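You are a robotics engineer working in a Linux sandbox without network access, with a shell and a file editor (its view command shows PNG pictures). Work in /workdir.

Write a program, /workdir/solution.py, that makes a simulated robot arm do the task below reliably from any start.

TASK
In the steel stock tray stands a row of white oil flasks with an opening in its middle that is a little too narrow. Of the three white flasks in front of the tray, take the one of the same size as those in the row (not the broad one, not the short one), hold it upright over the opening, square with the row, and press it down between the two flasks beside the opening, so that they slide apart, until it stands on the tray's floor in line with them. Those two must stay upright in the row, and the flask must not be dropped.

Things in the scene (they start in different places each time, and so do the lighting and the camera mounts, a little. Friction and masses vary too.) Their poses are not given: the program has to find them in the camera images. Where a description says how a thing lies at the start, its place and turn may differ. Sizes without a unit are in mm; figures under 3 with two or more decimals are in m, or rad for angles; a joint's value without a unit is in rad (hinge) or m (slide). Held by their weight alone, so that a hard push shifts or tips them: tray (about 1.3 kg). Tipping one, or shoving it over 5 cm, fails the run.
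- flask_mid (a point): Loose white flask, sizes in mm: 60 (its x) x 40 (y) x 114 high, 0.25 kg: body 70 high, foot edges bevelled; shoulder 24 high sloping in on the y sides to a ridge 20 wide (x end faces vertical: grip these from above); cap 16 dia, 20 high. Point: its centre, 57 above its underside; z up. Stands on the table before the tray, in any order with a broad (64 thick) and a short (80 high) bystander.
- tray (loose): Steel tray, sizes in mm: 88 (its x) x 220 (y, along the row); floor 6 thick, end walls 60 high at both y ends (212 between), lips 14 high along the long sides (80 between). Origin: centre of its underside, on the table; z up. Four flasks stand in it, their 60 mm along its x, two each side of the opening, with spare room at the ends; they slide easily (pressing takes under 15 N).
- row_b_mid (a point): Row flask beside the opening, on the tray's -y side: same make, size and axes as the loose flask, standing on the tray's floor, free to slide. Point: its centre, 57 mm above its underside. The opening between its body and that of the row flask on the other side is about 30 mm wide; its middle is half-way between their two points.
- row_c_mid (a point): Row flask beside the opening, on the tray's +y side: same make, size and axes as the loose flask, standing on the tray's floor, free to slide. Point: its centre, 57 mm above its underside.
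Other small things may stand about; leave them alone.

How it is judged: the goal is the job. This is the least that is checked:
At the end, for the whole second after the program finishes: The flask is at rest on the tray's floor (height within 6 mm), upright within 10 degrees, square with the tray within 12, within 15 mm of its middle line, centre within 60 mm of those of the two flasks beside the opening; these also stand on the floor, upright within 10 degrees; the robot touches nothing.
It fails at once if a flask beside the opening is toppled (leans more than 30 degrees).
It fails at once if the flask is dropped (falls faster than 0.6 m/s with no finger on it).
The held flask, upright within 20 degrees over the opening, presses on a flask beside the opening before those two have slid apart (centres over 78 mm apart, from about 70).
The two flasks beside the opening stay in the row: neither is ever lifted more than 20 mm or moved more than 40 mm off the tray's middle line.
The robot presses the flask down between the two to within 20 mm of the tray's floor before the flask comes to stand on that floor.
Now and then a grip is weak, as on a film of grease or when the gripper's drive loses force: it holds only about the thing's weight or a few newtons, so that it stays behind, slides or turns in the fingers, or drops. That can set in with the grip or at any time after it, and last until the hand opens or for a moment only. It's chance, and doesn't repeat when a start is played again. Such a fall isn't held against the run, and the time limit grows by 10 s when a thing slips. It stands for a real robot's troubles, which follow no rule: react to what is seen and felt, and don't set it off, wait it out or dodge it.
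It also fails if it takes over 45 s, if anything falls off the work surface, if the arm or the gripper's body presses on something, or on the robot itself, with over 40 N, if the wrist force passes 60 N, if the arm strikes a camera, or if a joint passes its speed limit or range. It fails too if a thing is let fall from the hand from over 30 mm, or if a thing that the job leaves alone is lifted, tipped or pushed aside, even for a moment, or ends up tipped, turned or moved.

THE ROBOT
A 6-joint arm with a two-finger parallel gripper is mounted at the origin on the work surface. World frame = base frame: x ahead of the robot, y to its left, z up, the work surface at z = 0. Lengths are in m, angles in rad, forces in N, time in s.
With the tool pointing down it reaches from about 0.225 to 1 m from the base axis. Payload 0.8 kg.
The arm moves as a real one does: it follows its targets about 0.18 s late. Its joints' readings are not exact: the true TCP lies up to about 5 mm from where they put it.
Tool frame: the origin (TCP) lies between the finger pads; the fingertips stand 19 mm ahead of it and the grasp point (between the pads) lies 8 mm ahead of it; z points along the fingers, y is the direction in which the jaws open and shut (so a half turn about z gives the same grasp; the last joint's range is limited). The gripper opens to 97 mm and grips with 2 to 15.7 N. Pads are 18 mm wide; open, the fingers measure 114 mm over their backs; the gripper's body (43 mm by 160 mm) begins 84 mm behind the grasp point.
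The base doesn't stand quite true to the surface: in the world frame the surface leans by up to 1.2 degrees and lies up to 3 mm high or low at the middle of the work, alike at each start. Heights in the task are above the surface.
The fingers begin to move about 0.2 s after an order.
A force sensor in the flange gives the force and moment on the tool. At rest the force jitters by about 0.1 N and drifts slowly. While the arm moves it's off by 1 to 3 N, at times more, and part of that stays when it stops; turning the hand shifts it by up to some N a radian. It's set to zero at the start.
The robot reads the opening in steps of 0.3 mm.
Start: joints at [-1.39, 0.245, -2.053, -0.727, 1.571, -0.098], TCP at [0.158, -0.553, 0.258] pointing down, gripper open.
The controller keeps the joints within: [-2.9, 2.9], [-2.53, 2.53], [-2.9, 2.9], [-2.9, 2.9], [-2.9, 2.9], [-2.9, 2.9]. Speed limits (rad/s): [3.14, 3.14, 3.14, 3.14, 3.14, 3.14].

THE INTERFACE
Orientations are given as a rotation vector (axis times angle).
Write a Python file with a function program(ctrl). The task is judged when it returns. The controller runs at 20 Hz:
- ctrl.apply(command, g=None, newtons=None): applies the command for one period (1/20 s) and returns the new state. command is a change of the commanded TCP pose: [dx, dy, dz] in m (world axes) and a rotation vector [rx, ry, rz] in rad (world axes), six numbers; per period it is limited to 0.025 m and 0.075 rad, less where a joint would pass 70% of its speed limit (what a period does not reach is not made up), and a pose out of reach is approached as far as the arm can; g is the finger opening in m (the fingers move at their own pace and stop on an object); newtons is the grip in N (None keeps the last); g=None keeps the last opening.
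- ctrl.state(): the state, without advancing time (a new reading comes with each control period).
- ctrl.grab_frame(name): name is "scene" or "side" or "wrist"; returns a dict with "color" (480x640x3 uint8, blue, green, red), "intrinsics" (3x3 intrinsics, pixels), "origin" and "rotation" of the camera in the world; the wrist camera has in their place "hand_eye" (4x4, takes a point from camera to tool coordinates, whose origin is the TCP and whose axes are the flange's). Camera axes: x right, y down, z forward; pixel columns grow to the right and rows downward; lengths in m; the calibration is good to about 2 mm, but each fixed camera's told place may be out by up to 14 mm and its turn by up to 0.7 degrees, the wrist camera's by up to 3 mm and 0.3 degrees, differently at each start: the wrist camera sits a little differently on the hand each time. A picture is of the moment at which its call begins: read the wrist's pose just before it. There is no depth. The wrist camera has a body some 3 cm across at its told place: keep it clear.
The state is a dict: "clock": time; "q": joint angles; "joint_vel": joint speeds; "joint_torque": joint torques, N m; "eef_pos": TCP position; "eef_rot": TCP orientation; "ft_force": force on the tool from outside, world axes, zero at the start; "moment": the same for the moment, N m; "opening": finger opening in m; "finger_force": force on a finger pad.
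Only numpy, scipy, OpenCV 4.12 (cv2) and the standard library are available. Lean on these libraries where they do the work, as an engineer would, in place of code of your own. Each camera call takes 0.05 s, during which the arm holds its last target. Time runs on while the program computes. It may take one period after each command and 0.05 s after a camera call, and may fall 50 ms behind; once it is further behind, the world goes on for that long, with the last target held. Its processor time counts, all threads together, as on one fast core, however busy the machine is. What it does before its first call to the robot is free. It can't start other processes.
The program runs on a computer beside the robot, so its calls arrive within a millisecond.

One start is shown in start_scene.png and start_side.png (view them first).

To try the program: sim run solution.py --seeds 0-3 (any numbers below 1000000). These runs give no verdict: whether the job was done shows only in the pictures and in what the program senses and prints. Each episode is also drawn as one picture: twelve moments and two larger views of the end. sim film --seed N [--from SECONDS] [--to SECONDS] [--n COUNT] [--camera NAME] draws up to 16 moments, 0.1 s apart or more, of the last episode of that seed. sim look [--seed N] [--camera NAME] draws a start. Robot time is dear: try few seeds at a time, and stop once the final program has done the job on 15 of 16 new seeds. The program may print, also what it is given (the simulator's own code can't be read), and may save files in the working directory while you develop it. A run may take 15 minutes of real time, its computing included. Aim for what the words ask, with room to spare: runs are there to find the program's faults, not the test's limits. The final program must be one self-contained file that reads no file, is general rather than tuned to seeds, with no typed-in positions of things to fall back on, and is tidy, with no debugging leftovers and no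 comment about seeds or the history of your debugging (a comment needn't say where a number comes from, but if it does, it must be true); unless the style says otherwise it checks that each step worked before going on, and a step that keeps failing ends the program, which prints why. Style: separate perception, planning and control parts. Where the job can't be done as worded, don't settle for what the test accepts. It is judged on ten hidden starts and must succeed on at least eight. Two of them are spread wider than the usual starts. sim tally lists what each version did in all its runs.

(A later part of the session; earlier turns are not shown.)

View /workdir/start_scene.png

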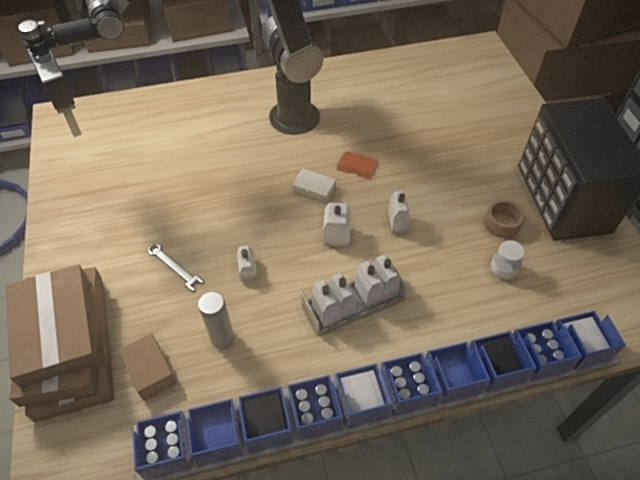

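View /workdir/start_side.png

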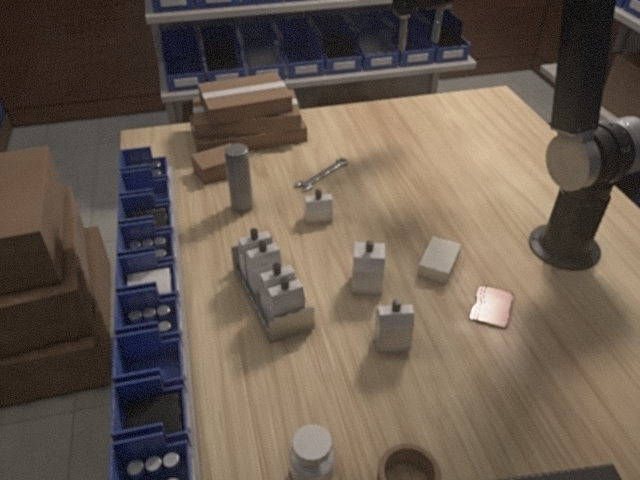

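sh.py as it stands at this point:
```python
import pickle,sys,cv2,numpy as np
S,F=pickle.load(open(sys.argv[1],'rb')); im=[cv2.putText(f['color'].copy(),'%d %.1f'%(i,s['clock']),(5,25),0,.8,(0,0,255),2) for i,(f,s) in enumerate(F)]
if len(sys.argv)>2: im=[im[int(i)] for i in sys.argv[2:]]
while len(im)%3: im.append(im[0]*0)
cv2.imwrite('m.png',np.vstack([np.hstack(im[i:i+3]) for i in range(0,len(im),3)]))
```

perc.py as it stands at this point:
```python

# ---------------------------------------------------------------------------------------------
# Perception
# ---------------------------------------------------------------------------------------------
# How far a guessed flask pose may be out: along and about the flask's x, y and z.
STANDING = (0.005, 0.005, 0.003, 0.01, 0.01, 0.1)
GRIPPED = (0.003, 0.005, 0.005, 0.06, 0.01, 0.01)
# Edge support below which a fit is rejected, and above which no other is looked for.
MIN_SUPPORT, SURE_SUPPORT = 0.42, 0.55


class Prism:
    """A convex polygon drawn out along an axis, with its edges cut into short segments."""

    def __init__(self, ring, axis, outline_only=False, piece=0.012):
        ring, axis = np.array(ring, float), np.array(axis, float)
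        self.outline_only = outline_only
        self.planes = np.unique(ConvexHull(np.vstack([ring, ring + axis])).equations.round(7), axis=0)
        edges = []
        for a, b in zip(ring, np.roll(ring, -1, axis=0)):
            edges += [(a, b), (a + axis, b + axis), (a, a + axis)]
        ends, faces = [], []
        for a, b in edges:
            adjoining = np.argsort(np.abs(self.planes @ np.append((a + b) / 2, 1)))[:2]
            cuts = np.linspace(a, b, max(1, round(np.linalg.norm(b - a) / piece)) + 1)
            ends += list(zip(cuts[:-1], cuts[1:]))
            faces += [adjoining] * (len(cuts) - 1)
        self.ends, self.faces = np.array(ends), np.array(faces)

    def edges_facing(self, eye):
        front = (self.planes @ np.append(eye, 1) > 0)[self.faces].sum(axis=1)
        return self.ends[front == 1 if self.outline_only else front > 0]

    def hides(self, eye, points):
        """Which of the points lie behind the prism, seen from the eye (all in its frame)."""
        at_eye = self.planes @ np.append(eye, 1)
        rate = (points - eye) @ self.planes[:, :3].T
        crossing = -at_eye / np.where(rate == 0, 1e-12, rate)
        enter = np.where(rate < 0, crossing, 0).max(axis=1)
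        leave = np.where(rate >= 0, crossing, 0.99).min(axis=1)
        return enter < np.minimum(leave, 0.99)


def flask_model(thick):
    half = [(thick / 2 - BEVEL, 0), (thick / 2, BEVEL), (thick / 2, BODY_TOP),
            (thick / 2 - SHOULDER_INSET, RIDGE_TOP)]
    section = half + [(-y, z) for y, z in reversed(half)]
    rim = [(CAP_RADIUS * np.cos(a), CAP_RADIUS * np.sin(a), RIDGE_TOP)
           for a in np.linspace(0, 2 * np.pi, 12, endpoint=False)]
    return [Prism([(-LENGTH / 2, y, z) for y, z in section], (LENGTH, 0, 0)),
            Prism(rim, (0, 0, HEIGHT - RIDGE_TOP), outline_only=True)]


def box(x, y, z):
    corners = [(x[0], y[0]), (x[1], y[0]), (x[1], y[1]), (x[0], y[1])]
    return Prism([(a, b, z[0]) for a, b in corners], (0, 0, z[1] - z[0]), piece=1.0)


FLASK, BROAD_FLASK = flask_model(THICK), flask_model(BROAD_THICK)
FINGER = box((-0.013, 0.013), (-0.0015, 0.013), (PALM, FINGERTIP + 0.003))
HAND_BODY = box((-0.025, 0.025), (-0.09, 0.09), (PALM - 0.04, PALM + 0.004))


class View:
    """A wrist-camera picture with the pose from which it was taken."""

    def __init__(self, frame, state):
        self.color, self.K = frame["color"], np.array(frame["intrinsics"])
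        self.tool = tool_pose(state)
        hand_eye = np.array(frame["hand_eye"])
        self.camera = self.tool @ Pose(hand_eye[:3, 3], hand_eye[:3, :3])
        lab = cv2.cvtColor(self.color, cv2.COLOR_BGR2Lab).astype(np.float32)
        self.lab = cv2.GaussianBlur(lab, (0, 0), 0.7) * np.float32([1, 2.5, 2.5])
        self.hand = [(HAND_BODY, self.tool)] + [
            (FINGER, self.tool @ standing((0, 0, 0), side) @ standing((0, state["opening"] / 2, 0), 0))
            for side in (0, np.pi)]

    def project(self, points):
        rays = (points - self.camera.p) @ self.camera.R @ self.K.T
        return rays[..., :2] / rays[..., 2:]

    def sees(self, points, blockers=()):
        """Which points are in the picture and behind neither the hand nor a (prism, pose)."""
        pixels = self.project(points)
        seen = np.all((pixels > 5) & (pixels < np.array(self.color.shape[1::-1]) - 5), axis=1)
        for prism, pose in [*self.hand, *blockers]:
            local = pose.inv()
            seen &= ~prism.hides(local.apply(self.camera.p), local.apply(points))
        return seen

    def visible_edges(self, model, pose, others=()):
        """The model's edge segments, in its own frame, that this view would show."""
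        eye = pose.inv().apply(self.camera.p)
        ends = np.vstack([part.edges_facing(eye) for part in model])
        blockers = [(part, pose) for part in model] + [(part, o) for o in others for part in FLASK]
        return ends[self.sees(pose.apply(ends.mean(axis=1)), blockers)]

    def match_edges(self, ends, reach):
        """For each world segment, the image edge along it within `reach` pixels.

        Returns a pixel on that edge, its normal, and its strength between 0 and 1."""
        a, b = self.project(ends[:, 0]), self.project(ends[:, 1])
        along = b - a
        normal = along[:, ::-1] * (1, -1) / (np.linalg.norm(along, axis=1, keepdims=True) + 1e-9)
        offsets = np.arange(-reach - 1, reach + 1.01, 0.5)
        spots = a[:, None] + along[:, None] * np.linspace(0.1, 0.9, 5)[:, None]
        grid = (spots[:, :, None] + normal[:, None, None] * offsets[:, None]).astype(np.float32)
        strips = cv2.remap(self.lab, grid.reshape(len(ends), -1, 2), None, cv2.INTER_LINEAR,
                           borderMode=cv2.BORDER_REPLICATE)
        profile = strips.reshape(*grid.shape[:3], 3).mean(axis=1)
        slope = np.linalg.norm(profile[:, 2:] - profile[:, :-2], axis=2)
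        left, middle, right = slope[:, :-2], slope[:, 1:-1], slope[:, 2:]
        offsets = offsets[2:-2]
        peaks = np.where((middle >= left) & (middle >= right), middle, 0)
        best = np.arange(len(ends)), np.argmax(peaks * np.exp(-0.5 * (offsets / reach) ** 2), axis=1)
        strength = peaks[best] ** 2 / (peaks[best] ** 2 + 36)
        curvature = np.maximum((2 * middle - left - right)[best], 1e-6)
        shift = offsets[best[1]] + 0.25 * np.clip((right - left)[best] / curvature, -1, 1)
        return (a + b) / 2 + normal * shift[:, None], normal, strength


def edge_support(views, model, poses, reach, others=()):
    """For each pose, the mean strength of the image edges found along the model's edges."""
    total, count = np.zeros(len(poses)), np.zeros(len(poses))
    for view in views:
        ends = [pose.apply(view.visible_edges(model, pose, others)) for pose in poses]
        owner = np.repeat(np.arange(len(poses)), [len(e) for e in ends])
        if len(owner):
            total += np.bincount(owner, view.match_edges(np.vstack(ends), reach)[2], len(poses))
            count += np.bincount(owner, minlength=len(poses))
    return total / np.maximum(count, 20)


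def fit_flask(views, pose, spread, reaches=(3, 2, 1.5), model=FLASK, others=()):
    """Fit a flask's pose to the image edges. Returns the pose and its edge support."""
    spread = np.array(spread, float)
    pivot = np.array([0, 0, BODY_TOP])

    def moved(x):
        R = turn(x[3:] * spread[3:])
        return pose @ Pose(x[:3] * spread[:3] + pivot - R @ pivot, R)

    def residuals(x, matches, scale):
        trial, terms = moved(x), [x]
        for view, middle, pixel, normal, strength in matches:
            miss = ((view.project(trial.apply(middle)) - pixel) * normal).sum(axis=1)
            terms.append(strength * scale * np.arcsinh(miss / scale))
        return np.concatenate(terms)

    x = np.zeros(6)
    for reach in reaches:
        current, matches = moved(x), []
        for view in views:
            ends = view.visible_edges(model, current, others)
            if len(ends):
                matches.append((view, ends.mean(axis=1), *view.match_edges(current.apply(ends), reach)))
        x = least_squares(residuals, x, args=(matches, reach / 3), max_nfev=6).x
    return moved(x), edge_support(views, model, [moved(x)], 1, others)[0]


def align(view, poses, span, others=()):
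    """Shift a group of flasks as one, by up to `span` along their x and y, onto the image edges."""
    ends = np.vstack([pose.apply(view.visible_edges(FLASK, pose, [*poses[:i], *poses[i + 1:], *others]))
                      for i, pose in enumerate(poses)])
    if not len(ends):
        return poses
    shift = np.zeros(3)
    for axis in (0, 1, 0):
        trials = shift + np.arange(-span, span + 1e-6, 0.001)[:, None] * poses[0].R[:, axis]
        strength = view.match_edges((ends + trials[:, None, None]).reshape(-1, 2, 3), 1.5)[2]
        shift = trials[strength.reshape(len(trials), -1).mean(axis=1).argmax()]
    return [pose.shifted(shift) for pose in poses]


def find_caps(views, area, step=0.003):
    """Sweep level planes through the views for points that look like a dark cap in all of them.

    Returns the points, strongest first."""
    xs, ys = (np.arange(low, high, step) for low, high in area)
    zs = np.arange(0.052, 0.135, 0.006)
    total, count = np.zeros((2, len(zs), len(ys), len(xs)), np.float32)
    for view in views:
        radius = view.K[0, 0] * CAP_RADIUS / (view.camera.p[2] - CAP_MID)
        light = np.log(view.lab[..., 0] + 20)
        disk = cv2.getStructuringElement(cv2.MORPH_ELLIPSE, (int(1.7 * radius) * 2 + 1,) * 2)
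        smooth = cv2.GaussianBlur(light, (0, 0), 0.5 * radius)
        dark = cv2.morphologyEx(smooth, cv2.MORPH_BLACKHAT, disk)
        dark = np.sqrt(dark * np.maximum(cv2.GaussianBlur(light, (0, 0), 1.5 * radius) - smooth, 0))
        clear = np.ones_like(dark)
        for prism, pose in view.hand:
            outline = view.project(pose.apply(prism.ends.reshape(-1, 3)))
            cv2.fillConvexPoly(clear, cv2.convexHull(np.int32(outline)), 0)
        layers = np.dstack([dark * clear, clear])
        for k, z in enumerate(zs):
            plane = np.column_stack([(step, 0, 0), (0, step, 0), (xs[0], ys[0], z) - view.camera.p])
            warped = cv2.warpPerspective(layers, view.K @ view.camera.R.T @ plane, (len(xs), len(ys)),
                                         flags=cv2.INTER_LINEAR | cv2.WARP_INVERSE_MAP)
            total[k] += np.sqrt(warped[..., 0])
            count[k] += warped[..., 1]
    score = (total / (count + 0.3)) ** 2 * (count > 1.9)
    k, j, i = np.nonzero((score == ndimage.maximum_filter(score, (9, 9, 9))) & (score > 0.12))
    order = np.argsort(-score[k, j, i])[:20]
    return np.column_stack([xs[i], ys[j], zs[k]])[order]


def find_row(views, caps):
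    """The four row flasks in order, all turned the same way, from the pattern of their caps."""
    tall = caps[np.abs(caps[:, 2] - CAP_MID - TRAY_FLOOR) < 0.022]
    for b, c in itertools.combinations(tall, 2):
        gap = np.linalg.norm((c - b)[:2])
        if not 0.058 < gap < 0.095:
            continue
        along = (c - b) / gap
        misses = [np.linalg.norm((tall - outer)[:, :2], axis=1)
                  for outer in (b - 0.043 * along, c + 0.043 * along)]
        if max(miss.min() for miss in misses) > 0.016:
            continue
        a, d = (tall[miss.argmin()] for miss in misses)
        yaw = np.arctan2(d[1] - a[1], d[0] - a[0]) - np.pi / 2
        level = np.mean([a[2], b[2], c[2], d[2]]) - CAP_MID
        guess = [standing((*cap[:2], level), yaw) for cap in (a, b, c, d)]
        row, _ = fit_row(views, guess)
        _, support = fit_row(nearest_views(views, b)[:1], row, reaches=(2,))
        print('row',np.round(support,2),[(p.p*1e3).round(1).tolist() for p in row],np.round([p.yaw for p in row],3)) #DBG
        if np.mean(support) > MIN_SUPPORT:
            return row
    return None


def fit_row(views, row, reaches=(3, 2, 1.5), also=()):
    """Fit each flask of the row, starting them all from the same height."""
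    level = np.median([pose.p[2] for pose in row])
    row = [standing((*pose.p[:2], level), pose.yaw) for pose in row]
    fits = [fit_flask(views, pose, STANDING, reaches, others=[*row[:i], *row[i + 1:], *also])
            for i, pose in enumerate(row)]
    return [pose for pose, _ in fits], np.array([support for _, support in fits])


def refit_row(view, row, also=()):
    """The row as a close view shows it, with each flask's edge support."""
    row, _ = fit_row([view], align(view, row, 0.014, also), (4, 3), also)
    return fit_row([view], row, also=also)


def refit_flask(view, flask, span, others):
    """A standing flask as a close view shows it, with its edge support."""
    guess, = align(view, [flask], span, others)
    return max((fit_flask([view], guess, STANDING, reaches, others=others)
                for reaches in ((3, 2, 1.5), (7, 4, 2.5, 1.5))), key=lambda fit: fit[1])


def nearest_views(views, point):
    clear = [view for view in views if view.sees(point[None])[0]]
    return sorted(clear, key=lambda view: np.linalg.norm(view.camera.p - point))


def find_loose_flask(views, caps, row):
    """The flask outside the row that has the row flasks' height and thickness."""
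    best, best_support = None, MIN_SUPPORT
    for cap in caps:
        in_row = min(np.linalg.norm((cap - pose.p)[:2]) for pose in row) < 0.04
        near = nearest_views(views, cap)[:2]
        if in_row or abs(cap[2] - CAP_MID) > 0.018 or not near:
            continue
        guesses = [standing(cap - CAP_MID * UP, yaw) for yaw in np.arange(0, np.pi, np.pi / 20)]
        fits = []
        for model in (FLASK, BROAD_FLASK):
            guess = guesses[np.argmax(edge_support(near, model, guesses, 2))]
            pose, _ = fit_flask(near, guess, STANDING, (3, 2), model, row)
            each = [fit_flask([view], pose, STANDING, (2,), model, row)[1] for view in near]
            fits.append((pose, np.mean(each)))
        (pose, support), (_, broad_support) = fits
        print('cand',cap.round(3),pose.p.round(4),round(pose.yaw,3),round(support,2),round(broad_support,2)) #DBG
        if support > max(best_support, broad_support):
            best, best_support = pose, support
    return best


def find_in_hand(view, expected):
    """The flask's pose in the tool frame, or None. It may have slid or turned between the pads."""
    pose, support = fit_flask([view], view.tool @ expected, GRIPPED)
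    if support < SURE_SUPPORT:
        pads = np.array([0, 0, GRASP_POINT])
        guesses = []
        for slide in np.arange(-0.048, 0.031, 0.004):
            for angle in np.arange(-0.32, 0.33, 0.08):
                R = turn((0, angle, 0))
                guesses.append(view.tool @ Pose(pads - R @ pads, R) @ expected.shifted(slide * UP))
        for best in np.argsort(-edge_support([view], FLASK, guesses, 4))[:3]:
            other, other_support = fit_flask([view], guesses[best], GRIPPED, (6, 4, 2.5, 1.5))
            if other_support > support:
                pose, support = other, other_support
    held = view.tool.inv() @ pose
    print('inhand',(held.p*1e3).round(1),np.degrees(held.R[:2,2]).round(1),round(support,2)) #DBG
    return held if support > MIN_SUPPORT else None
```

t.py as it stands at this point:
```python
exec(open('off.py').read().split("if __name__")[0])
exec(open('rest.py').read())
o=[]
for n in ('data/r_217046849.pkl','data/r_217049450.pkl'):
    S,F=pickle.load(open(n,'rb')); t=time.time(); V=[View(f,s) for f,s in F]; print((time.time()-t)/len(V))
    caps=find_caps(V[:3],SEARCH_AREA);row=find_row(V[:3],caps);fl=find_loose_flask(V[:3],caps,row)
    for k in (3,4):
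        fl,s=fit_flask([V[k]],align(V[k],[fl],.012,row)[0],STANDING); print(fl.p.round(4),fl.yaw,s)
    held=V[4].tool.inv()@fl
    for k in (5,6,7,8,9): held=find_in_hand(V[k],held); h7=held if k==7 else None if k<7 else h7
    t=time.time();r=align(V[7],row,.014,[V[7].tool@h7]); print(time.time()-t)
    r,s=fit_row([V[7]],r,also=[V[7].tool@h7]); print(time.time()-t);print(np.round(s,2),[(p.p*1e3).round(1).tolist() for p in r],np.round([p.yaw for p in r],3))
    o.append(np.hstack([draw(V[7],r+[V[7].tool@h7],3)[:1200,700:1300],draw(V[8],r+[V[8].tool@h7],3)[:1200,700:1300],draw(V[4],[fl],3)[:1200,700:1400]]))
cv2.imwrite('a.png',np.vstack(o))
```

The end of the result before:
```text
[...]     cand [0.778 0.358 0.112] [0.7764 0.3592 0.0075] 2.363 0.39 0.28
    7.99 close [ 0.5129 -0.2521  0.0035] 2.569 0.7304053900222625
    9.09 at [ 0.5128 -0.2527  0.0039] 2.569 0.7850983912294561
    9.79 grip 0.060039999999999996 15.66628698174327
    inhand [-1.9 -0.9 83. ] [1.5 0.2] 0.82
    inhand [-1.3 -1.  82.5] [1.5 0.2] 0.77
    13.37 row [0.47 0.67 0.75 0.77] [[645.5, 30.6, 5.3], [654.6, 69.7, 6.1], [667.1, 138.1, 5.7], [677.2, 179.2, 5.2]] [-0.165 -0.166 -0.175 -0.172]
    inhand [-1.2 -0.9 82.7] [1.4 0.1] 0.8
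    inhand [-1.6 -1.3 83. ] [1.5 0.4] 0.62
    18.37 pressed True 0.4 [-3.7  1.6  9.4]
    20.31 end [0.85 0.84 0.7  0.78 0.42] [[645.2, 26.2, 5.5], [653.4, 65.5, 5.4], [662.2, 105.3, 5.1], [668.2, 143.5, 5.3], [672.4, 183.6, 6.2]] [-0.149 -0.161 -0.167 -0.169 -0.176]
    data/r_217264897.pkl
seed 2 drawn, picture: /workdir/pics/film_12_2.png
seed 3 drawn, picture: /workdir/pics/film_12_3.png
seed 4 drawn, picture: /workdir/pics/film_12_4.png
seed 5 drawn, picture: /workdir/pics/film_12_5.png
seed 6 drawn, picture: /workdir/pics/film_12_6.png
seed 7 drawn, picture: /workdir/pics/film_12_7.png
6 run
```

```bash
cd /workdir; cat > lg.py <<'E'
import pickle,sys,numpy as np
S,F=pickle.load(open(sys.argv[1],'rb')); a,b=map(float,sys.argv[2:4]); k=int(sys.argv[4]) if len(sys.argv)>4 else 1
for s in [s for s in S if a<=s['clock']<=b][::k]: print('%.2f'%s['clock'],(s['eef_pos']*1e3).round(1),s['ft_force'].round(1),round(s['opening']*1e3,1),round(s['finger_force'],1))
E
python3 lg.py data/r_217234098.pkl 9.4 12.6 2; echo; python3 lg.py data/r_217240416.pkl 17.5 22.6 2; python3 sh.py data/r_217240416.pkl 0 1 2 9 10 11
```

View /workdir/m.png

```text
9.40 [527.6  24.9  83.5] [-3.5 -1.5 -1.3] 60.0 15.6
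9.50 [527.6  24.9  83.5] [-3.4 -1.5 -1.1] 60.0 15.6
9.60 [527.6  24.9  83.5] [-3.1 -1.5 -0.1] 60.0 15.6
9.70 [526.4  25.   83.7] [-2.9 -1.6 -2.5] 60.0 15.6
9.80 [525.3  25.   88.6] [-3.2 -1.1 -2.8] 60.0 15.6
9.90 [525.5  25.   94.9] [-3.  -1.8 -2.3] 60.0 15.6
10.00 [525.5  25.   97.3] [-3.  -1.3 -3.1] 60.0 15.6
10.15 [526.7  24.9  98.3] [-3.  -1.5 -3.3] 60.0 15.6
10.25 [526.8  24.9 100.4] [-3.  -2.2 -4.3] 60.0 15.6
10.35 [526.7  24.9 108.9] [-3.4 -1.6 -4.6] 60.0 15.6
10.45 [527.1  24.9 124.7] [-4.  -1.6 -4.3] 60.0 15.6
10.55 [527.4  24.9 145.7] [-3.3 -1.  -3.5] 60.0 15.6
10.65 [527.9  24.9 169.5] [-4.3 -1.2 -4.6] 60.0 15.7
10.75 [528.   24.8 193.1] [-2.2 -0.9 -4.3] 60.0 15.7
10.85 [528.2  24.8 214.2] [-2.  -0.5 -3.5] 60.0 15.7
10.95 [528.4  24.8 229.8] [-2.9 -1.1 -3.5] 60.0 15.7
11.05 [528.9  24.8 237.4] [-3.8 -1.3 -2.4] 60.0 15.7
11.15 [533.5  24.  241.1] [-3.8 -2.  -3.7] 60.0 15.7
11.25 [546.4  21.8 243.8] [-4.4 -0.2 -3.2] 60.0 15.7
11.35 [565.7  18.4 244.3] [-4.1 -1.  -2.9] 60.0 15.7
11.45 [589.5  14.1 244.3] [-4.7 -1.6 -2.9] 60.0 15.7
11.55 [615.3   9.5 244.3] [-3.1 -1.8 -2.4] 60.0 15.7
11.65 [640.4   5.  244.2] [-1.5 -3.3 -3.8] 60.0 15.7
11.75 [662.1   1.1 244.1] [-1.6 -2.5 -4.1] 60.0 15.7
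11.85 [677.8  -1.8 243.9] [-1.5 -2.1 -4.1] 60.0 15.7
11.95 [685.5  -3.2 243.6] [-1.4 -2.  -3.4] 60.0 15.7
12.05 [687.7  -3.5 242.5] [-3.1 -2.8 -3.3] 60.0 15.7
12.15 [688.2  -3.4 241.1] [-2.8 -2.5 -3.3] 60.0 15.7
12.25 [688.5  -3.4 240.2] [-2.6 -2.7 -3. ] 60.0 15.7

17.51 [689.4  48.  209.6] [ 1.8 -0.4 -1.4] 60.0 15.7
17.61 [688.7  48.2 198.8] [ 0.6  0.2 -2.3] 60.0 15.7
17.71 [688.1  48.  190.4] [ 1.5 -0.2 -3.1] 60.0 15.7
17.81 [688.2  47.6 187.3] [ 1.1 -0.1 -2.7] 60.0 15.7
17.91 [688.5  47.5 187.1] [ 1.8 -0.4 -2.3] 60.0 15.7
18.01 [688.7  47.5 187.1] [ 1.8 -0.1 -2.2] 60.0 15.7
18.11 [689.1  47.5 185.9] [ 2.1 -0.2 -1.7] 60.0 15.7
18.21 [688.7  47.5 182.3] [ 0.6 -0.7 -1.2] 60.0 15.7
18.31 [688.5  47.5 178.4] [ 1.1  0.8 -1.7] 60.0 15.7
18.41 [688.5  47.5 174.9] [ 1.5 -0.2 -1.3] 60.0 15.7
18.51 [688.5  47.5 171.4] [ 1.9 -1.1 -1.8] 60.0 15.7
18.61 [688.5  47.5 168. ] [ 1.5 -0.1 -1.4] 60.0 15.7
18.71 [688.5  47.5 164.5] [ 2.2  0.4 -1.8] 60.0 15.7
18.81 [688.8  47.9 161.3] [ 1.9  0.8 -0.7] 60.0 15.7
18.91 [689.2  48.1 158.4] [1.3 2.4 2.2] 60.0 15.7
19.01 [689.5  48.  155.3] [1.  1.1 1.9] 60.0 15.7
19.11 [689.2  47.5 151.5] [ 2.  -0.6  1. ] 60.0 15.7
19.21 [688.5  47.6 147.1] [ 1.8  0.6 -0.6] 60.0 15.7
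19.31 [688.1  47.6 142.9] [ 2.1 -0.4 -0.3] 60.0 15.7
19.41 [688.2  47.6 139.6] [ 1.7 -0.2  0.4] 60.0 15.7
19.51 [688.4  47.6 136.4] [ 1.5 -0.3 -0.6] 60.0 15.7
19.61 [688.6  47.6 133.1] [ 1.9  0.2 -0. ] 60.0 15.7
19.71 [688.6  47.6 129.7] [2.  0.7 0.1] 60.0 15.7
19.81 [688.7  47.5 126.2] [ 1.8 -0.1  0.3] 60.0 15.7
19.91 [688.8  47.6 122.8] [ 2.1 -0.4  0.6] 60.0 15.7
20.01 [688.9  47.7 119.5] [1.8 0.1 1.2] 60.0 15.7
20.11 [688.9  47.6 115.9] [1.5 0.3 1.7] 60.0 15.7
20.21 [688.8  47.6 112.3] [1.8 0.5 1.1] 60.0 15.7
20.31 [688.6  47.7 108.6] [1.4 1.4 0.4] 60.0 15.7
20.41 [688.1  47.7 104.5] [ 2.2  1.  -1.7] 60.0 15.7
20.51 [687.8  47.7 100.6] [ 2.4  1.7 -1.4] 60.0 15.7
20.61 [688.   47.7  97.4] [ 2.1  1.6 -1.3] 60.0 15.7
20.71 [688.1  47.7  95. ] [ 1.3  0.1 -1.6] 60.0 15.7
20.81 [688.2  47.6  93.8] [ 1.   1.  -1.4] 60.0 15.7
20.91 [688.4  47.6  92.8] [ 1.5  0.6 -0.6] 60.0 15.7
21.01 [688.5  47.6  91.7] [ 1.8  0.6 -1. ] 60.0 15.7
21.11 [688.6  47.6  90.5] [ 2.1  1.  -0.9] 60.0 15.7
21.21 [688.6  47.6  89.3] [ 2.2  0.5 -0.9] 60.0 15.7
21.31 [688.5  47.6  88.1] [ 2.4  1.1 -1. ] 60.0 15.7
21.41 [688.5  47.6  86.8] [ 2.1  1.5 -0.7] 60.0 15.7
21.51 [688.7  47.6  86.5] [-2.3  0.9  7.2] 60.0 15.8
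21.77 [688.8  47.6  86.5] [-2.6  0.7  7.7] 60.0 15.8
21.88 [688.9  47.5  86.5] [-2.4  0.9  7.4] 60.0 15.8
21.98 [688.8  47.2  86.4] [ 1.6 -0.1 -0.1] 69.2 0.0
22.07 [688.7  47.2  86.3] [ 2.1 -0.   0.2] 78.4 0.0
22.18 [688.5  47.2  86.2] [1.8 0.3 0. ] 79.9 0.0
22.27 [688.4  47.2  86.1] [1.7 0.4 0.1] 79.9 0.0
22.38 [688.3  47.2  86. ] [1.8 0.5 0.4] 79.9 0.0
22.48 [688.   47.3  85.8] [1.4 0.  0.3] 79.9 0.0
22.57 [687.   47.4  87.7] [ 1.9 -0.6 -0.6] 79.9 0.0
```

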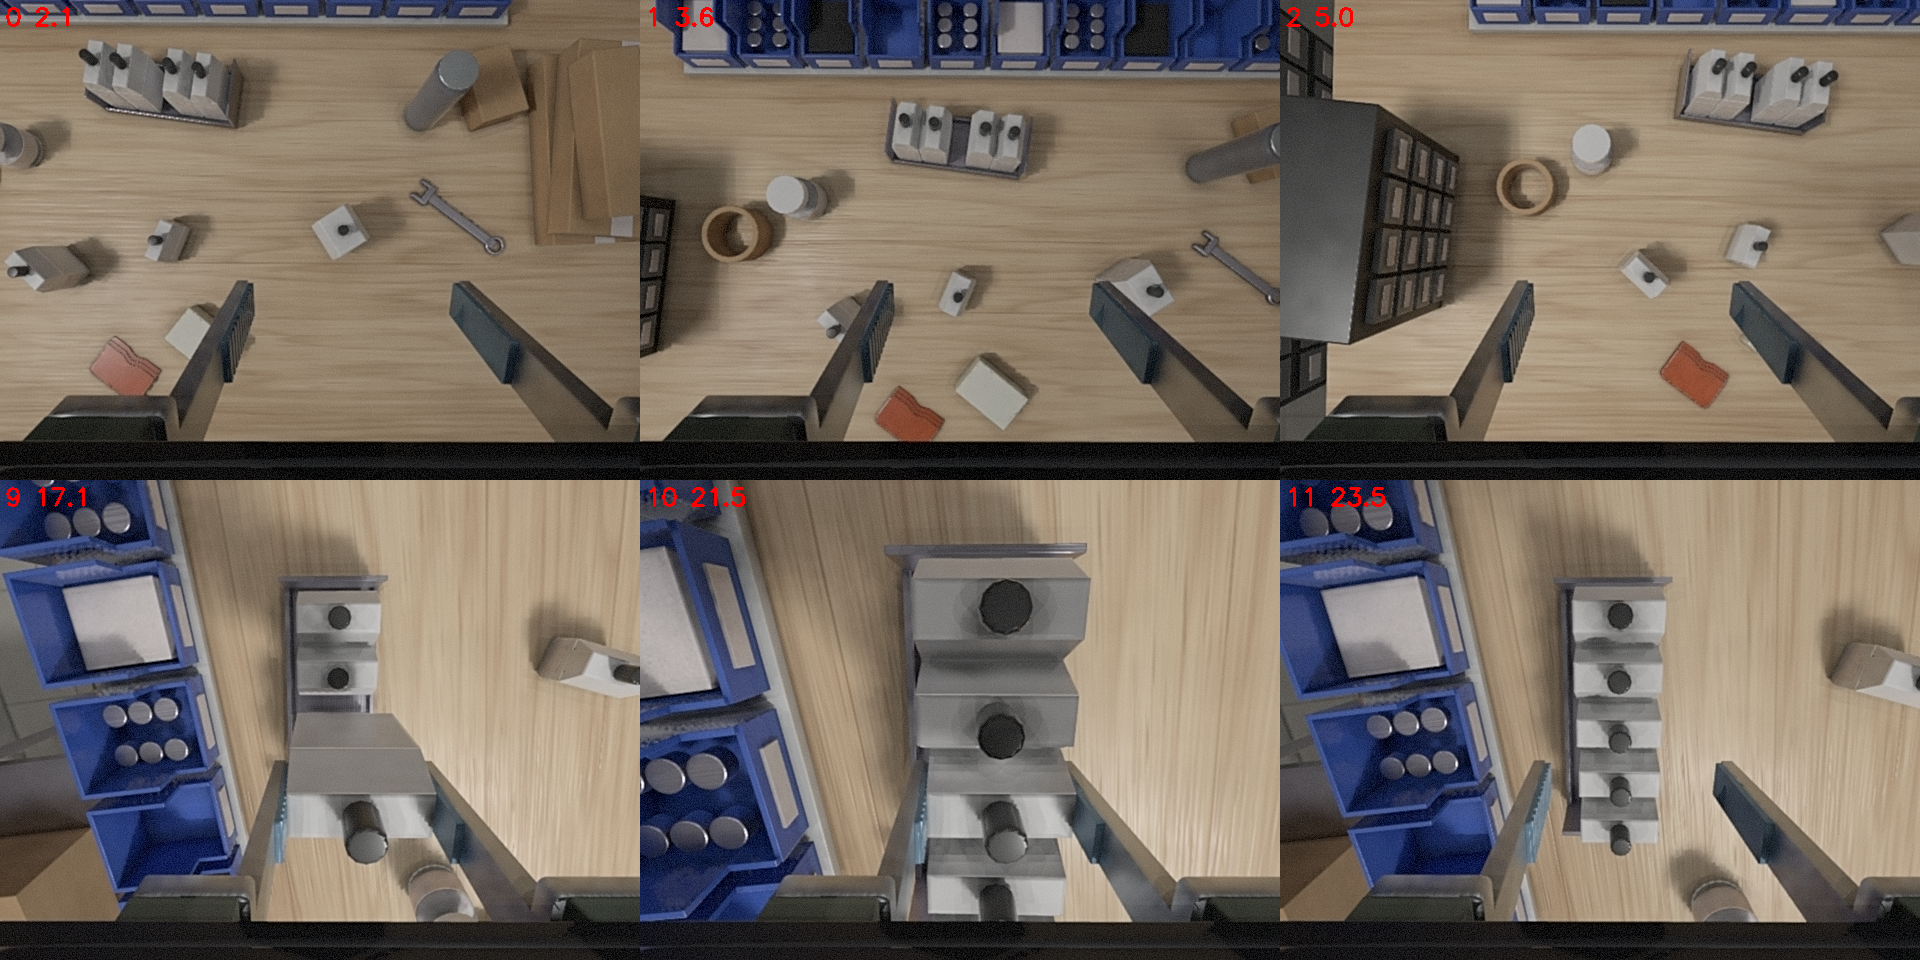

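```bash
cd /workdir; python3 - <<'E'
s=open('perc.py').read()
s=s.replace("def align(view, poses, span, others=()):","def align(view, poses, span, others=(), model=FLASK):").replace("view.visible_edges(FLASK, pose, [*poses","view.visible_edges(model, pose, [*poses")
a=s.index("def refit_flask"); b=s.index("def nearest_views")
s=s[:a]+'''def refit_flask(view, guesses, span, others, model=FLASK):
    """The best fit of a flask on the table from any of the guesses, with its edge support."""
    return max((fit_flask([view], align(view, [guess], span, others, model)[0], STANDING,
                          (4, 2.5, 1.5), model, others) for guess in guesses), key=lambda fit: fit[1])


def turned(pose, angles):
    return [Pose(pose.p, turn(angle * UP) @ pose.R) for angle in angles]


'''+s[b:]
a=s.index("def find_loose_flask")
s=s[:a]+'''def find_loose_flasks(views, caps, row):
    """Flasks outside the row that seem to have the row flasks' height and thickness, best first."""
    found = []
    for cap in caps:
        in_row = min(np.linalg.norm((cap - pose.p)[:2]) for pose in row) < 0.04
        near = nearest_views(views, cap)[:2]
        if in_row or abs(cap[2] - CAP_MID) > 0.018 or not near:
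            continue
        guesses = turned(standing(cap - CAP_MID * UP, 0), np.arange(0, np.pi, np.pi / 20))

        def fit(model):
            best = np.argsort(-edge_support(near, model, guesses, 2))[:2]
            fits = [refit_flask(view, [guesses[i] for i in best], 0.004, row, model) for view in near]
            return fits[0][0], np.mean([support for _, support in fits])

        pose, support = fit(FLASK)
        if support > SURE_SUPPORT:
            found.append((support - fit(BROAD_FLASK)[1], pose))
        print('cand',cap.round(3),pose.p.round(4),round(pose.yaw,3),round(support,2),round(found[-1][0],2) if support>SURE_SUPPORT else '') #DBG
    return [pose for margin, pose in sorted(found, key=lambda f: -f[0]) if margin > 0]


def confirm_flask(view, flask, others):
    """The flask's pose from a close view, or None if it is not there or is the broad one."""
    pose, support = refit_flask(view, turned(flask, (-0.12, 0, 0.12)), 0.014, others)
    _, broad_support = refit_flask(view, turned(pose, (0, np.pi / 2)), 0.004, others, BROAD_FLASK)
    print('close',pose.p.round(4),round(pose.yaw,3),round(support,2),round(broad_support,2)) #DBG
    return pose if support > max(MIN_SUPPORT, broad_support) else None


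def find_in_hand(view, expected, others=()):
    """The flask's pose in the tool frame, or None. It may have slid or turned between the pads."""
    pose, support = fit_flask([view], view.tool @ expected, GRIPPED, (4, 2.5, 1.5), others=others)
    if support < SURE_SUPPORT:
        pads = np.array([0, 0, GRASP_POINT])
        guesses = []
        for angle in np.arange(-0.3, 0.31, 0.1):
            R = turn((0, angle, 0))
            guesses += [view.tool @ Pose(pads - R @ pads, R) @ expected.shifted(slide * UP)
                        for slide in np.arange(-0.056, 0.031, 0.004)]
        for best in np.argsort(-edge_support([view], FLASK, guesses, 4, others))[:3]:
            other, other_support = fit_flask([view], guesses[best], GRIPPED, (6, 4, 2.5, 1.5), others=others)
            if other_support > support + 0.05:
                pose, support = other, other_support
    held = view.tool.inv() @ pose
    print('inhand',(held.p*1e3).round(1),np.degrees(held.R[:2,2]).round(1),round(support,2)) #DBG
    return held if support > MIN_SUPPORT else None

'''
s=s.replace("MIN_SUPPORT, SURE_SUPPORT = 0.42, 0.55","MIN_SUPPORT, SURE_SUPPORT = 0.42, 0.52")
open('perc.py','w').write(s)
E
cat > t.py <<'E'
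exec(open('off.py').read().split("if __name__")[0])
exec(open('rest.py').read())
for n in sorted(glob.glob('data/r_*')):
    print('==',n)
    S,F=pickle.load(open(n,'rb')); V=[View(f,s) for f,s in F]; t=time.time()
    k=next(i for i,v in enumerate(V) if v.tool.p[2]<.3)
    caps=find_caps(V[:3],SEARCH_AREA);row=find_row(V[:3],caps);fl=find_loose_flasks(V[:3],caps,row)[0]; print('t',round(time.time()-t,2));t=time.time()
    fl=confirm_flask(V[k],fl,row); print('t',round(time.time()-t,2))
    fl,s=refit_flask(V[k+1],turned(fl,(-.04,0,.04)),.006,row); print('at',fl.p.round(4),round(fl.yaw,3),round(s,2))
    held=V[k+1].tool.inv()@fl
    for v in V[k+2:-3]: held=find_in_hand(v,held)
    row,s=refit_row(V[-4],row,[V[-4].tool@held]); g=opening_pose(row)
    find_in_hand(V[-2],held,[g.shifted(k*.0405*g.R[:,1]) for k in (-1,1)])
E
python3 t.py
```

```text
== data/r_217046849.pkl
row [0.82 0.73 0.73 0.7 ] [[557.2, 18.9, 9.7], [545.8, -19.5, 11.2], [522.0, -86.7, 10.4], [511.6, -126.3, 9.4]] [2.853 2.844 2.863 2.858]
cand [0.442 0.064 0.106] [0.4389 0.0678 0.0006] 1.742 0.71 0.3
cand [0.796 0.376 0.094] [ 0.7945  0.3714 -0.0096] 1.233 0.29 
t 0.77
close [ 0.4386  0.0627 -0.0007] 1.756 0.77 0.46
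t 0.16
at [0.4388 0.0615 0.0007] 1.753 0.82
inhand [-1.8  2.3 82.4] [ 1.5 -0.5] 0.85
inhand [-0.3  2.3 81.9] [ 0.7 -0.5] 0.83
inhand [-0.1  0.9 81.4] [0.9 0.1] 0.71
inhand [-2.5  0.5 81.6] [2.5 0.4] 0.8
== data/r_217049450.pkl
row [0.82 0.71 0.7  0.75] [[555.1, 41.9, 10.8], [568.5, 2.3, 10.9], [584.0, -65.4, 14.4], [595.1, -104.1, 10.9]] [-2.876 -2.882 -2.853 -2.868]
cand [0.52  0.334 0.094] [ 0.5174  0.3332 -0.0093] 0.359 0.74 0.34
cand [0.448 0.037 0.106] [0.4461 0.0368 0.0021] 0.511 0.46 
cand [0.559 0.487 0.112] [0.5611 0.4896 0.0084] 2.592 0.22 
cand [ 0.799 -0.137  0.088] [ 0.8006 -0.139  -0.0166] 2.204 0.26 
t 0.86
close [ 0.5189  0.3261 -0.006 ] 0.348 0.59 0.38
t 0.15
at [ 0.5186  0.3265 -0.0025] 0.383 0.61
inhand [-0.1 -2.1 81.6] [0.1 0.3] 0.62
inhand [-0.5 -2.  81.2] [0.5 0.1] 0.6
inhand [-0.9 -1.9 81.3] [0.6 0.1] 0.75
inhand [-2.1 -1.5 80.7] [1.2 0.3] 0.7
== data/r_217234098.pkl
row [0.74 0.79 0.75 0.78] [[689.8, -7.8, 4.0], [686.7, 33.7, 8.0], [684.1, 101.6, 10.5], [680.9, 141.6, 3.0]] [0.049 0.036 0.06  0.065]
cand [0.436 0.232 0.106] [0.4327 0.2326 0.0021] 0.385 0.67 -0.14
cand [0.796 0.376 0.094] [ 0.7946  0.3761 -0.0107] 0.98 0.36 
cand [0.526 0.025 0.106] [0.526  0.0287 0.0013] 2.488 0.76 0.24
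cand [0.562 0.487 0.112] [0.5576 0.4883 0.0078] 1.785 0.3 
t 0.98
close [ 5.263e-01  2.540e-02 -2.000e-04] 2.5 0.76 0.49
t 0.15
at [0.5266 0.025  0.0015] 2.489 0.75
inhand [-1.1 -0.5 81.3] [1.5 0.6] 0.76
inhand [-0.9 -0.1 85.2] [1.4 0.2] 0.67
inhand [-1.3 -0.3 86.3] [1.4 0.4] 0.7
== data/r_217234913.pkl
row [0.74 0.67 0.78 0.74] [[681.0, 185.5, 7.9], [668.0, 147.8, 4.8], [648.0, 79.6, 6.8], [636.7, 41.5, 5.0]] [2.87  2.885 2.892 2.89 ]
cand [0.442 0.055 0.106] [0.4396 0.0538 0.0012] 0.831 0.49 
cand [ 0.424 -0.044  0.106] [ 0.4247 -0.0439  0.001 ] 2.557 0.64 0.22
t 0.72
close [ 0.4218 -0.0479 -0.0012] 2.553 0.71 0.41
t 0.16
at [ 0.4219 -0.0491 -0.0007] 2.555 0.81
inhand [-1.4 -0.1 82.7] [1.2 0.4] 0.76
inhand [-1.9  0.3 82.6] [1.6 0.1] 0.82
inhand [-4.   0.1 82.1] [3.1 0.2] 0.9
== data/r_217235439.pkl
row [0.78 0.71 0.49 0.74] [[663.2, 44.7, 9.2], [651.5, 3.0, 4.2], [633.0, -68.1, 6.6], [624.4, -104.9, 8.1]] [2.904 2.839 2.852 2.901]
cand [0.457 0.139 0.1  ] [ 0.4529  0.1382 -0.0042] -0.111 0.57 -0.17
cand [0.502 0.013 0.106] [0.5022 0.0154 0.0006] 1.455 0.68 0.31
cand [ 0.799 -0.107  0.088] [ 0.7965 -0.1024 -0.0163] 1.31 0.35 
cand [0.796 0.373 0.088] [ 0.7985  0.37   -0.0164] 0.729 0.35 
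t 1.01
close [ 0.5021  0.0147 -0.    ] 1.44 0.68 0.34
t 0.15
at [ 5.024e-01  1.430e-02 -1.000e-04] 1.427 0.7
inhand [-2.8  2.3 83.9] [ 1.  -0.8] 0.7
inhand [-0.6  0.9 83.5] [ 0.  -0.2] 0.63
inhand [-4.7  0.9 82.6] [ 2.7 -0.1] 0.7
== data/r_217240416.pkl
row [0.77 0.73 0.73 0.81] [[680.9, -24.8, 6.8], [686.2, 13.0, 8.0], [697.2, 84.3, 8.6], [698.4, 124.6, 8.8]] [-0.12  -0.06  -0.13  -0.133]
cand [ 0.466 -0.221  0.112] [ 0.4657 -0.2198  0.0092] 2.126 0.51 
cand [0.787 0.097 0.106] [0.7843 0.0991 0.0022] 1.721 0.31 
cand [0.796 0.37  0.094] [ 0.7949  0.3755 -0.0099] 1.593 0.31 
cand [0.409 0.22  0.106] [0.4045 0.2226 0.0018] 0.797 0.7 0.29
t 0.87
close [ 0.4025  0.2192 -0.0014] 0.809 0.76 0.41
t 0.16
at [ 0.402   0.2192 -0.001 ] 0.815 0.75
inhand [-2.   1.9 82.4] [ 1.2 -0.8] 0.73
inhand [-1.7  1.6 82.7] [ 1.  -0.7] 0.76
inhand [-3.1  1.9 82.8] [ 1.7 -0.8] 0.76
== data/r_217264897.pkl
row [0.76 0.7  0.66 0.73] [[642.3, 32.0, 6.8], [649.8, 71.1, 5.1], [665.1, 140.4, 5.8], [674.6, 178.5, 0.5]] [-0.164 -0.156 -0.162 -0.171]
cand [ 0.511 -0.248  0.112] [ 0.5125 -0.2486  0.0067] 2.569 0.71 0.27
cand [0.778 0.358 0.112] [0.778  0.3574 0.0075] 1.13 0.36 
t 0.68
close [ 0.5131 -0.2518  0.0031] 2.572 0.74 0.48
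t 0.15
at [ 0.5129 -0.2525  0.0037] 2.57 0.8
inhand [-1.9 -0.9 83. ] [1.5 0.2] 0.82
inhand [-1.4 -1.  82.5] [1.5 0.2] 0.77
inhand [-1.9 -0.8 83.5] [1.5 0.2] 0.81
== data/r_217265830.pkl
row [0.77 0.73 0.75 0.77] [[614.0, -116.2, 6.8], [619.9, -76.6, 7.2], [626.1, -7.0, 9.0], [626.5, 33.4, 7.7]] [-0.072 -0.068 -0.077 -0.066]
cand [0.49  0.007 0.112] [0.4883 0.0072 0.007 ] 0.243 0.51 
cand [ 0.535 -0.32   0.118] [ 0.5359 -0.3185  0.0123] 1.624 0.72 0.25
cand [0.796 0.373 0.094] [ 0.7936  0.366  -0.0104] 1.287 0.29 
t 0.8
close [ 0.539  -0.3233  0.0065] 1.638 0.68 0.32
t 0.15
at [ 0.5377 -0.3248  0.0046] 1.642 0.68
inhand [-1.8  1.2 83. ] [1.3 0. ] 0.69
inhand [-1.2 -0.1 80.8] [1.9 0.5] 0.65
inhand [-0.7  0.3 82.2] [1.1 0.5] 0.65
```

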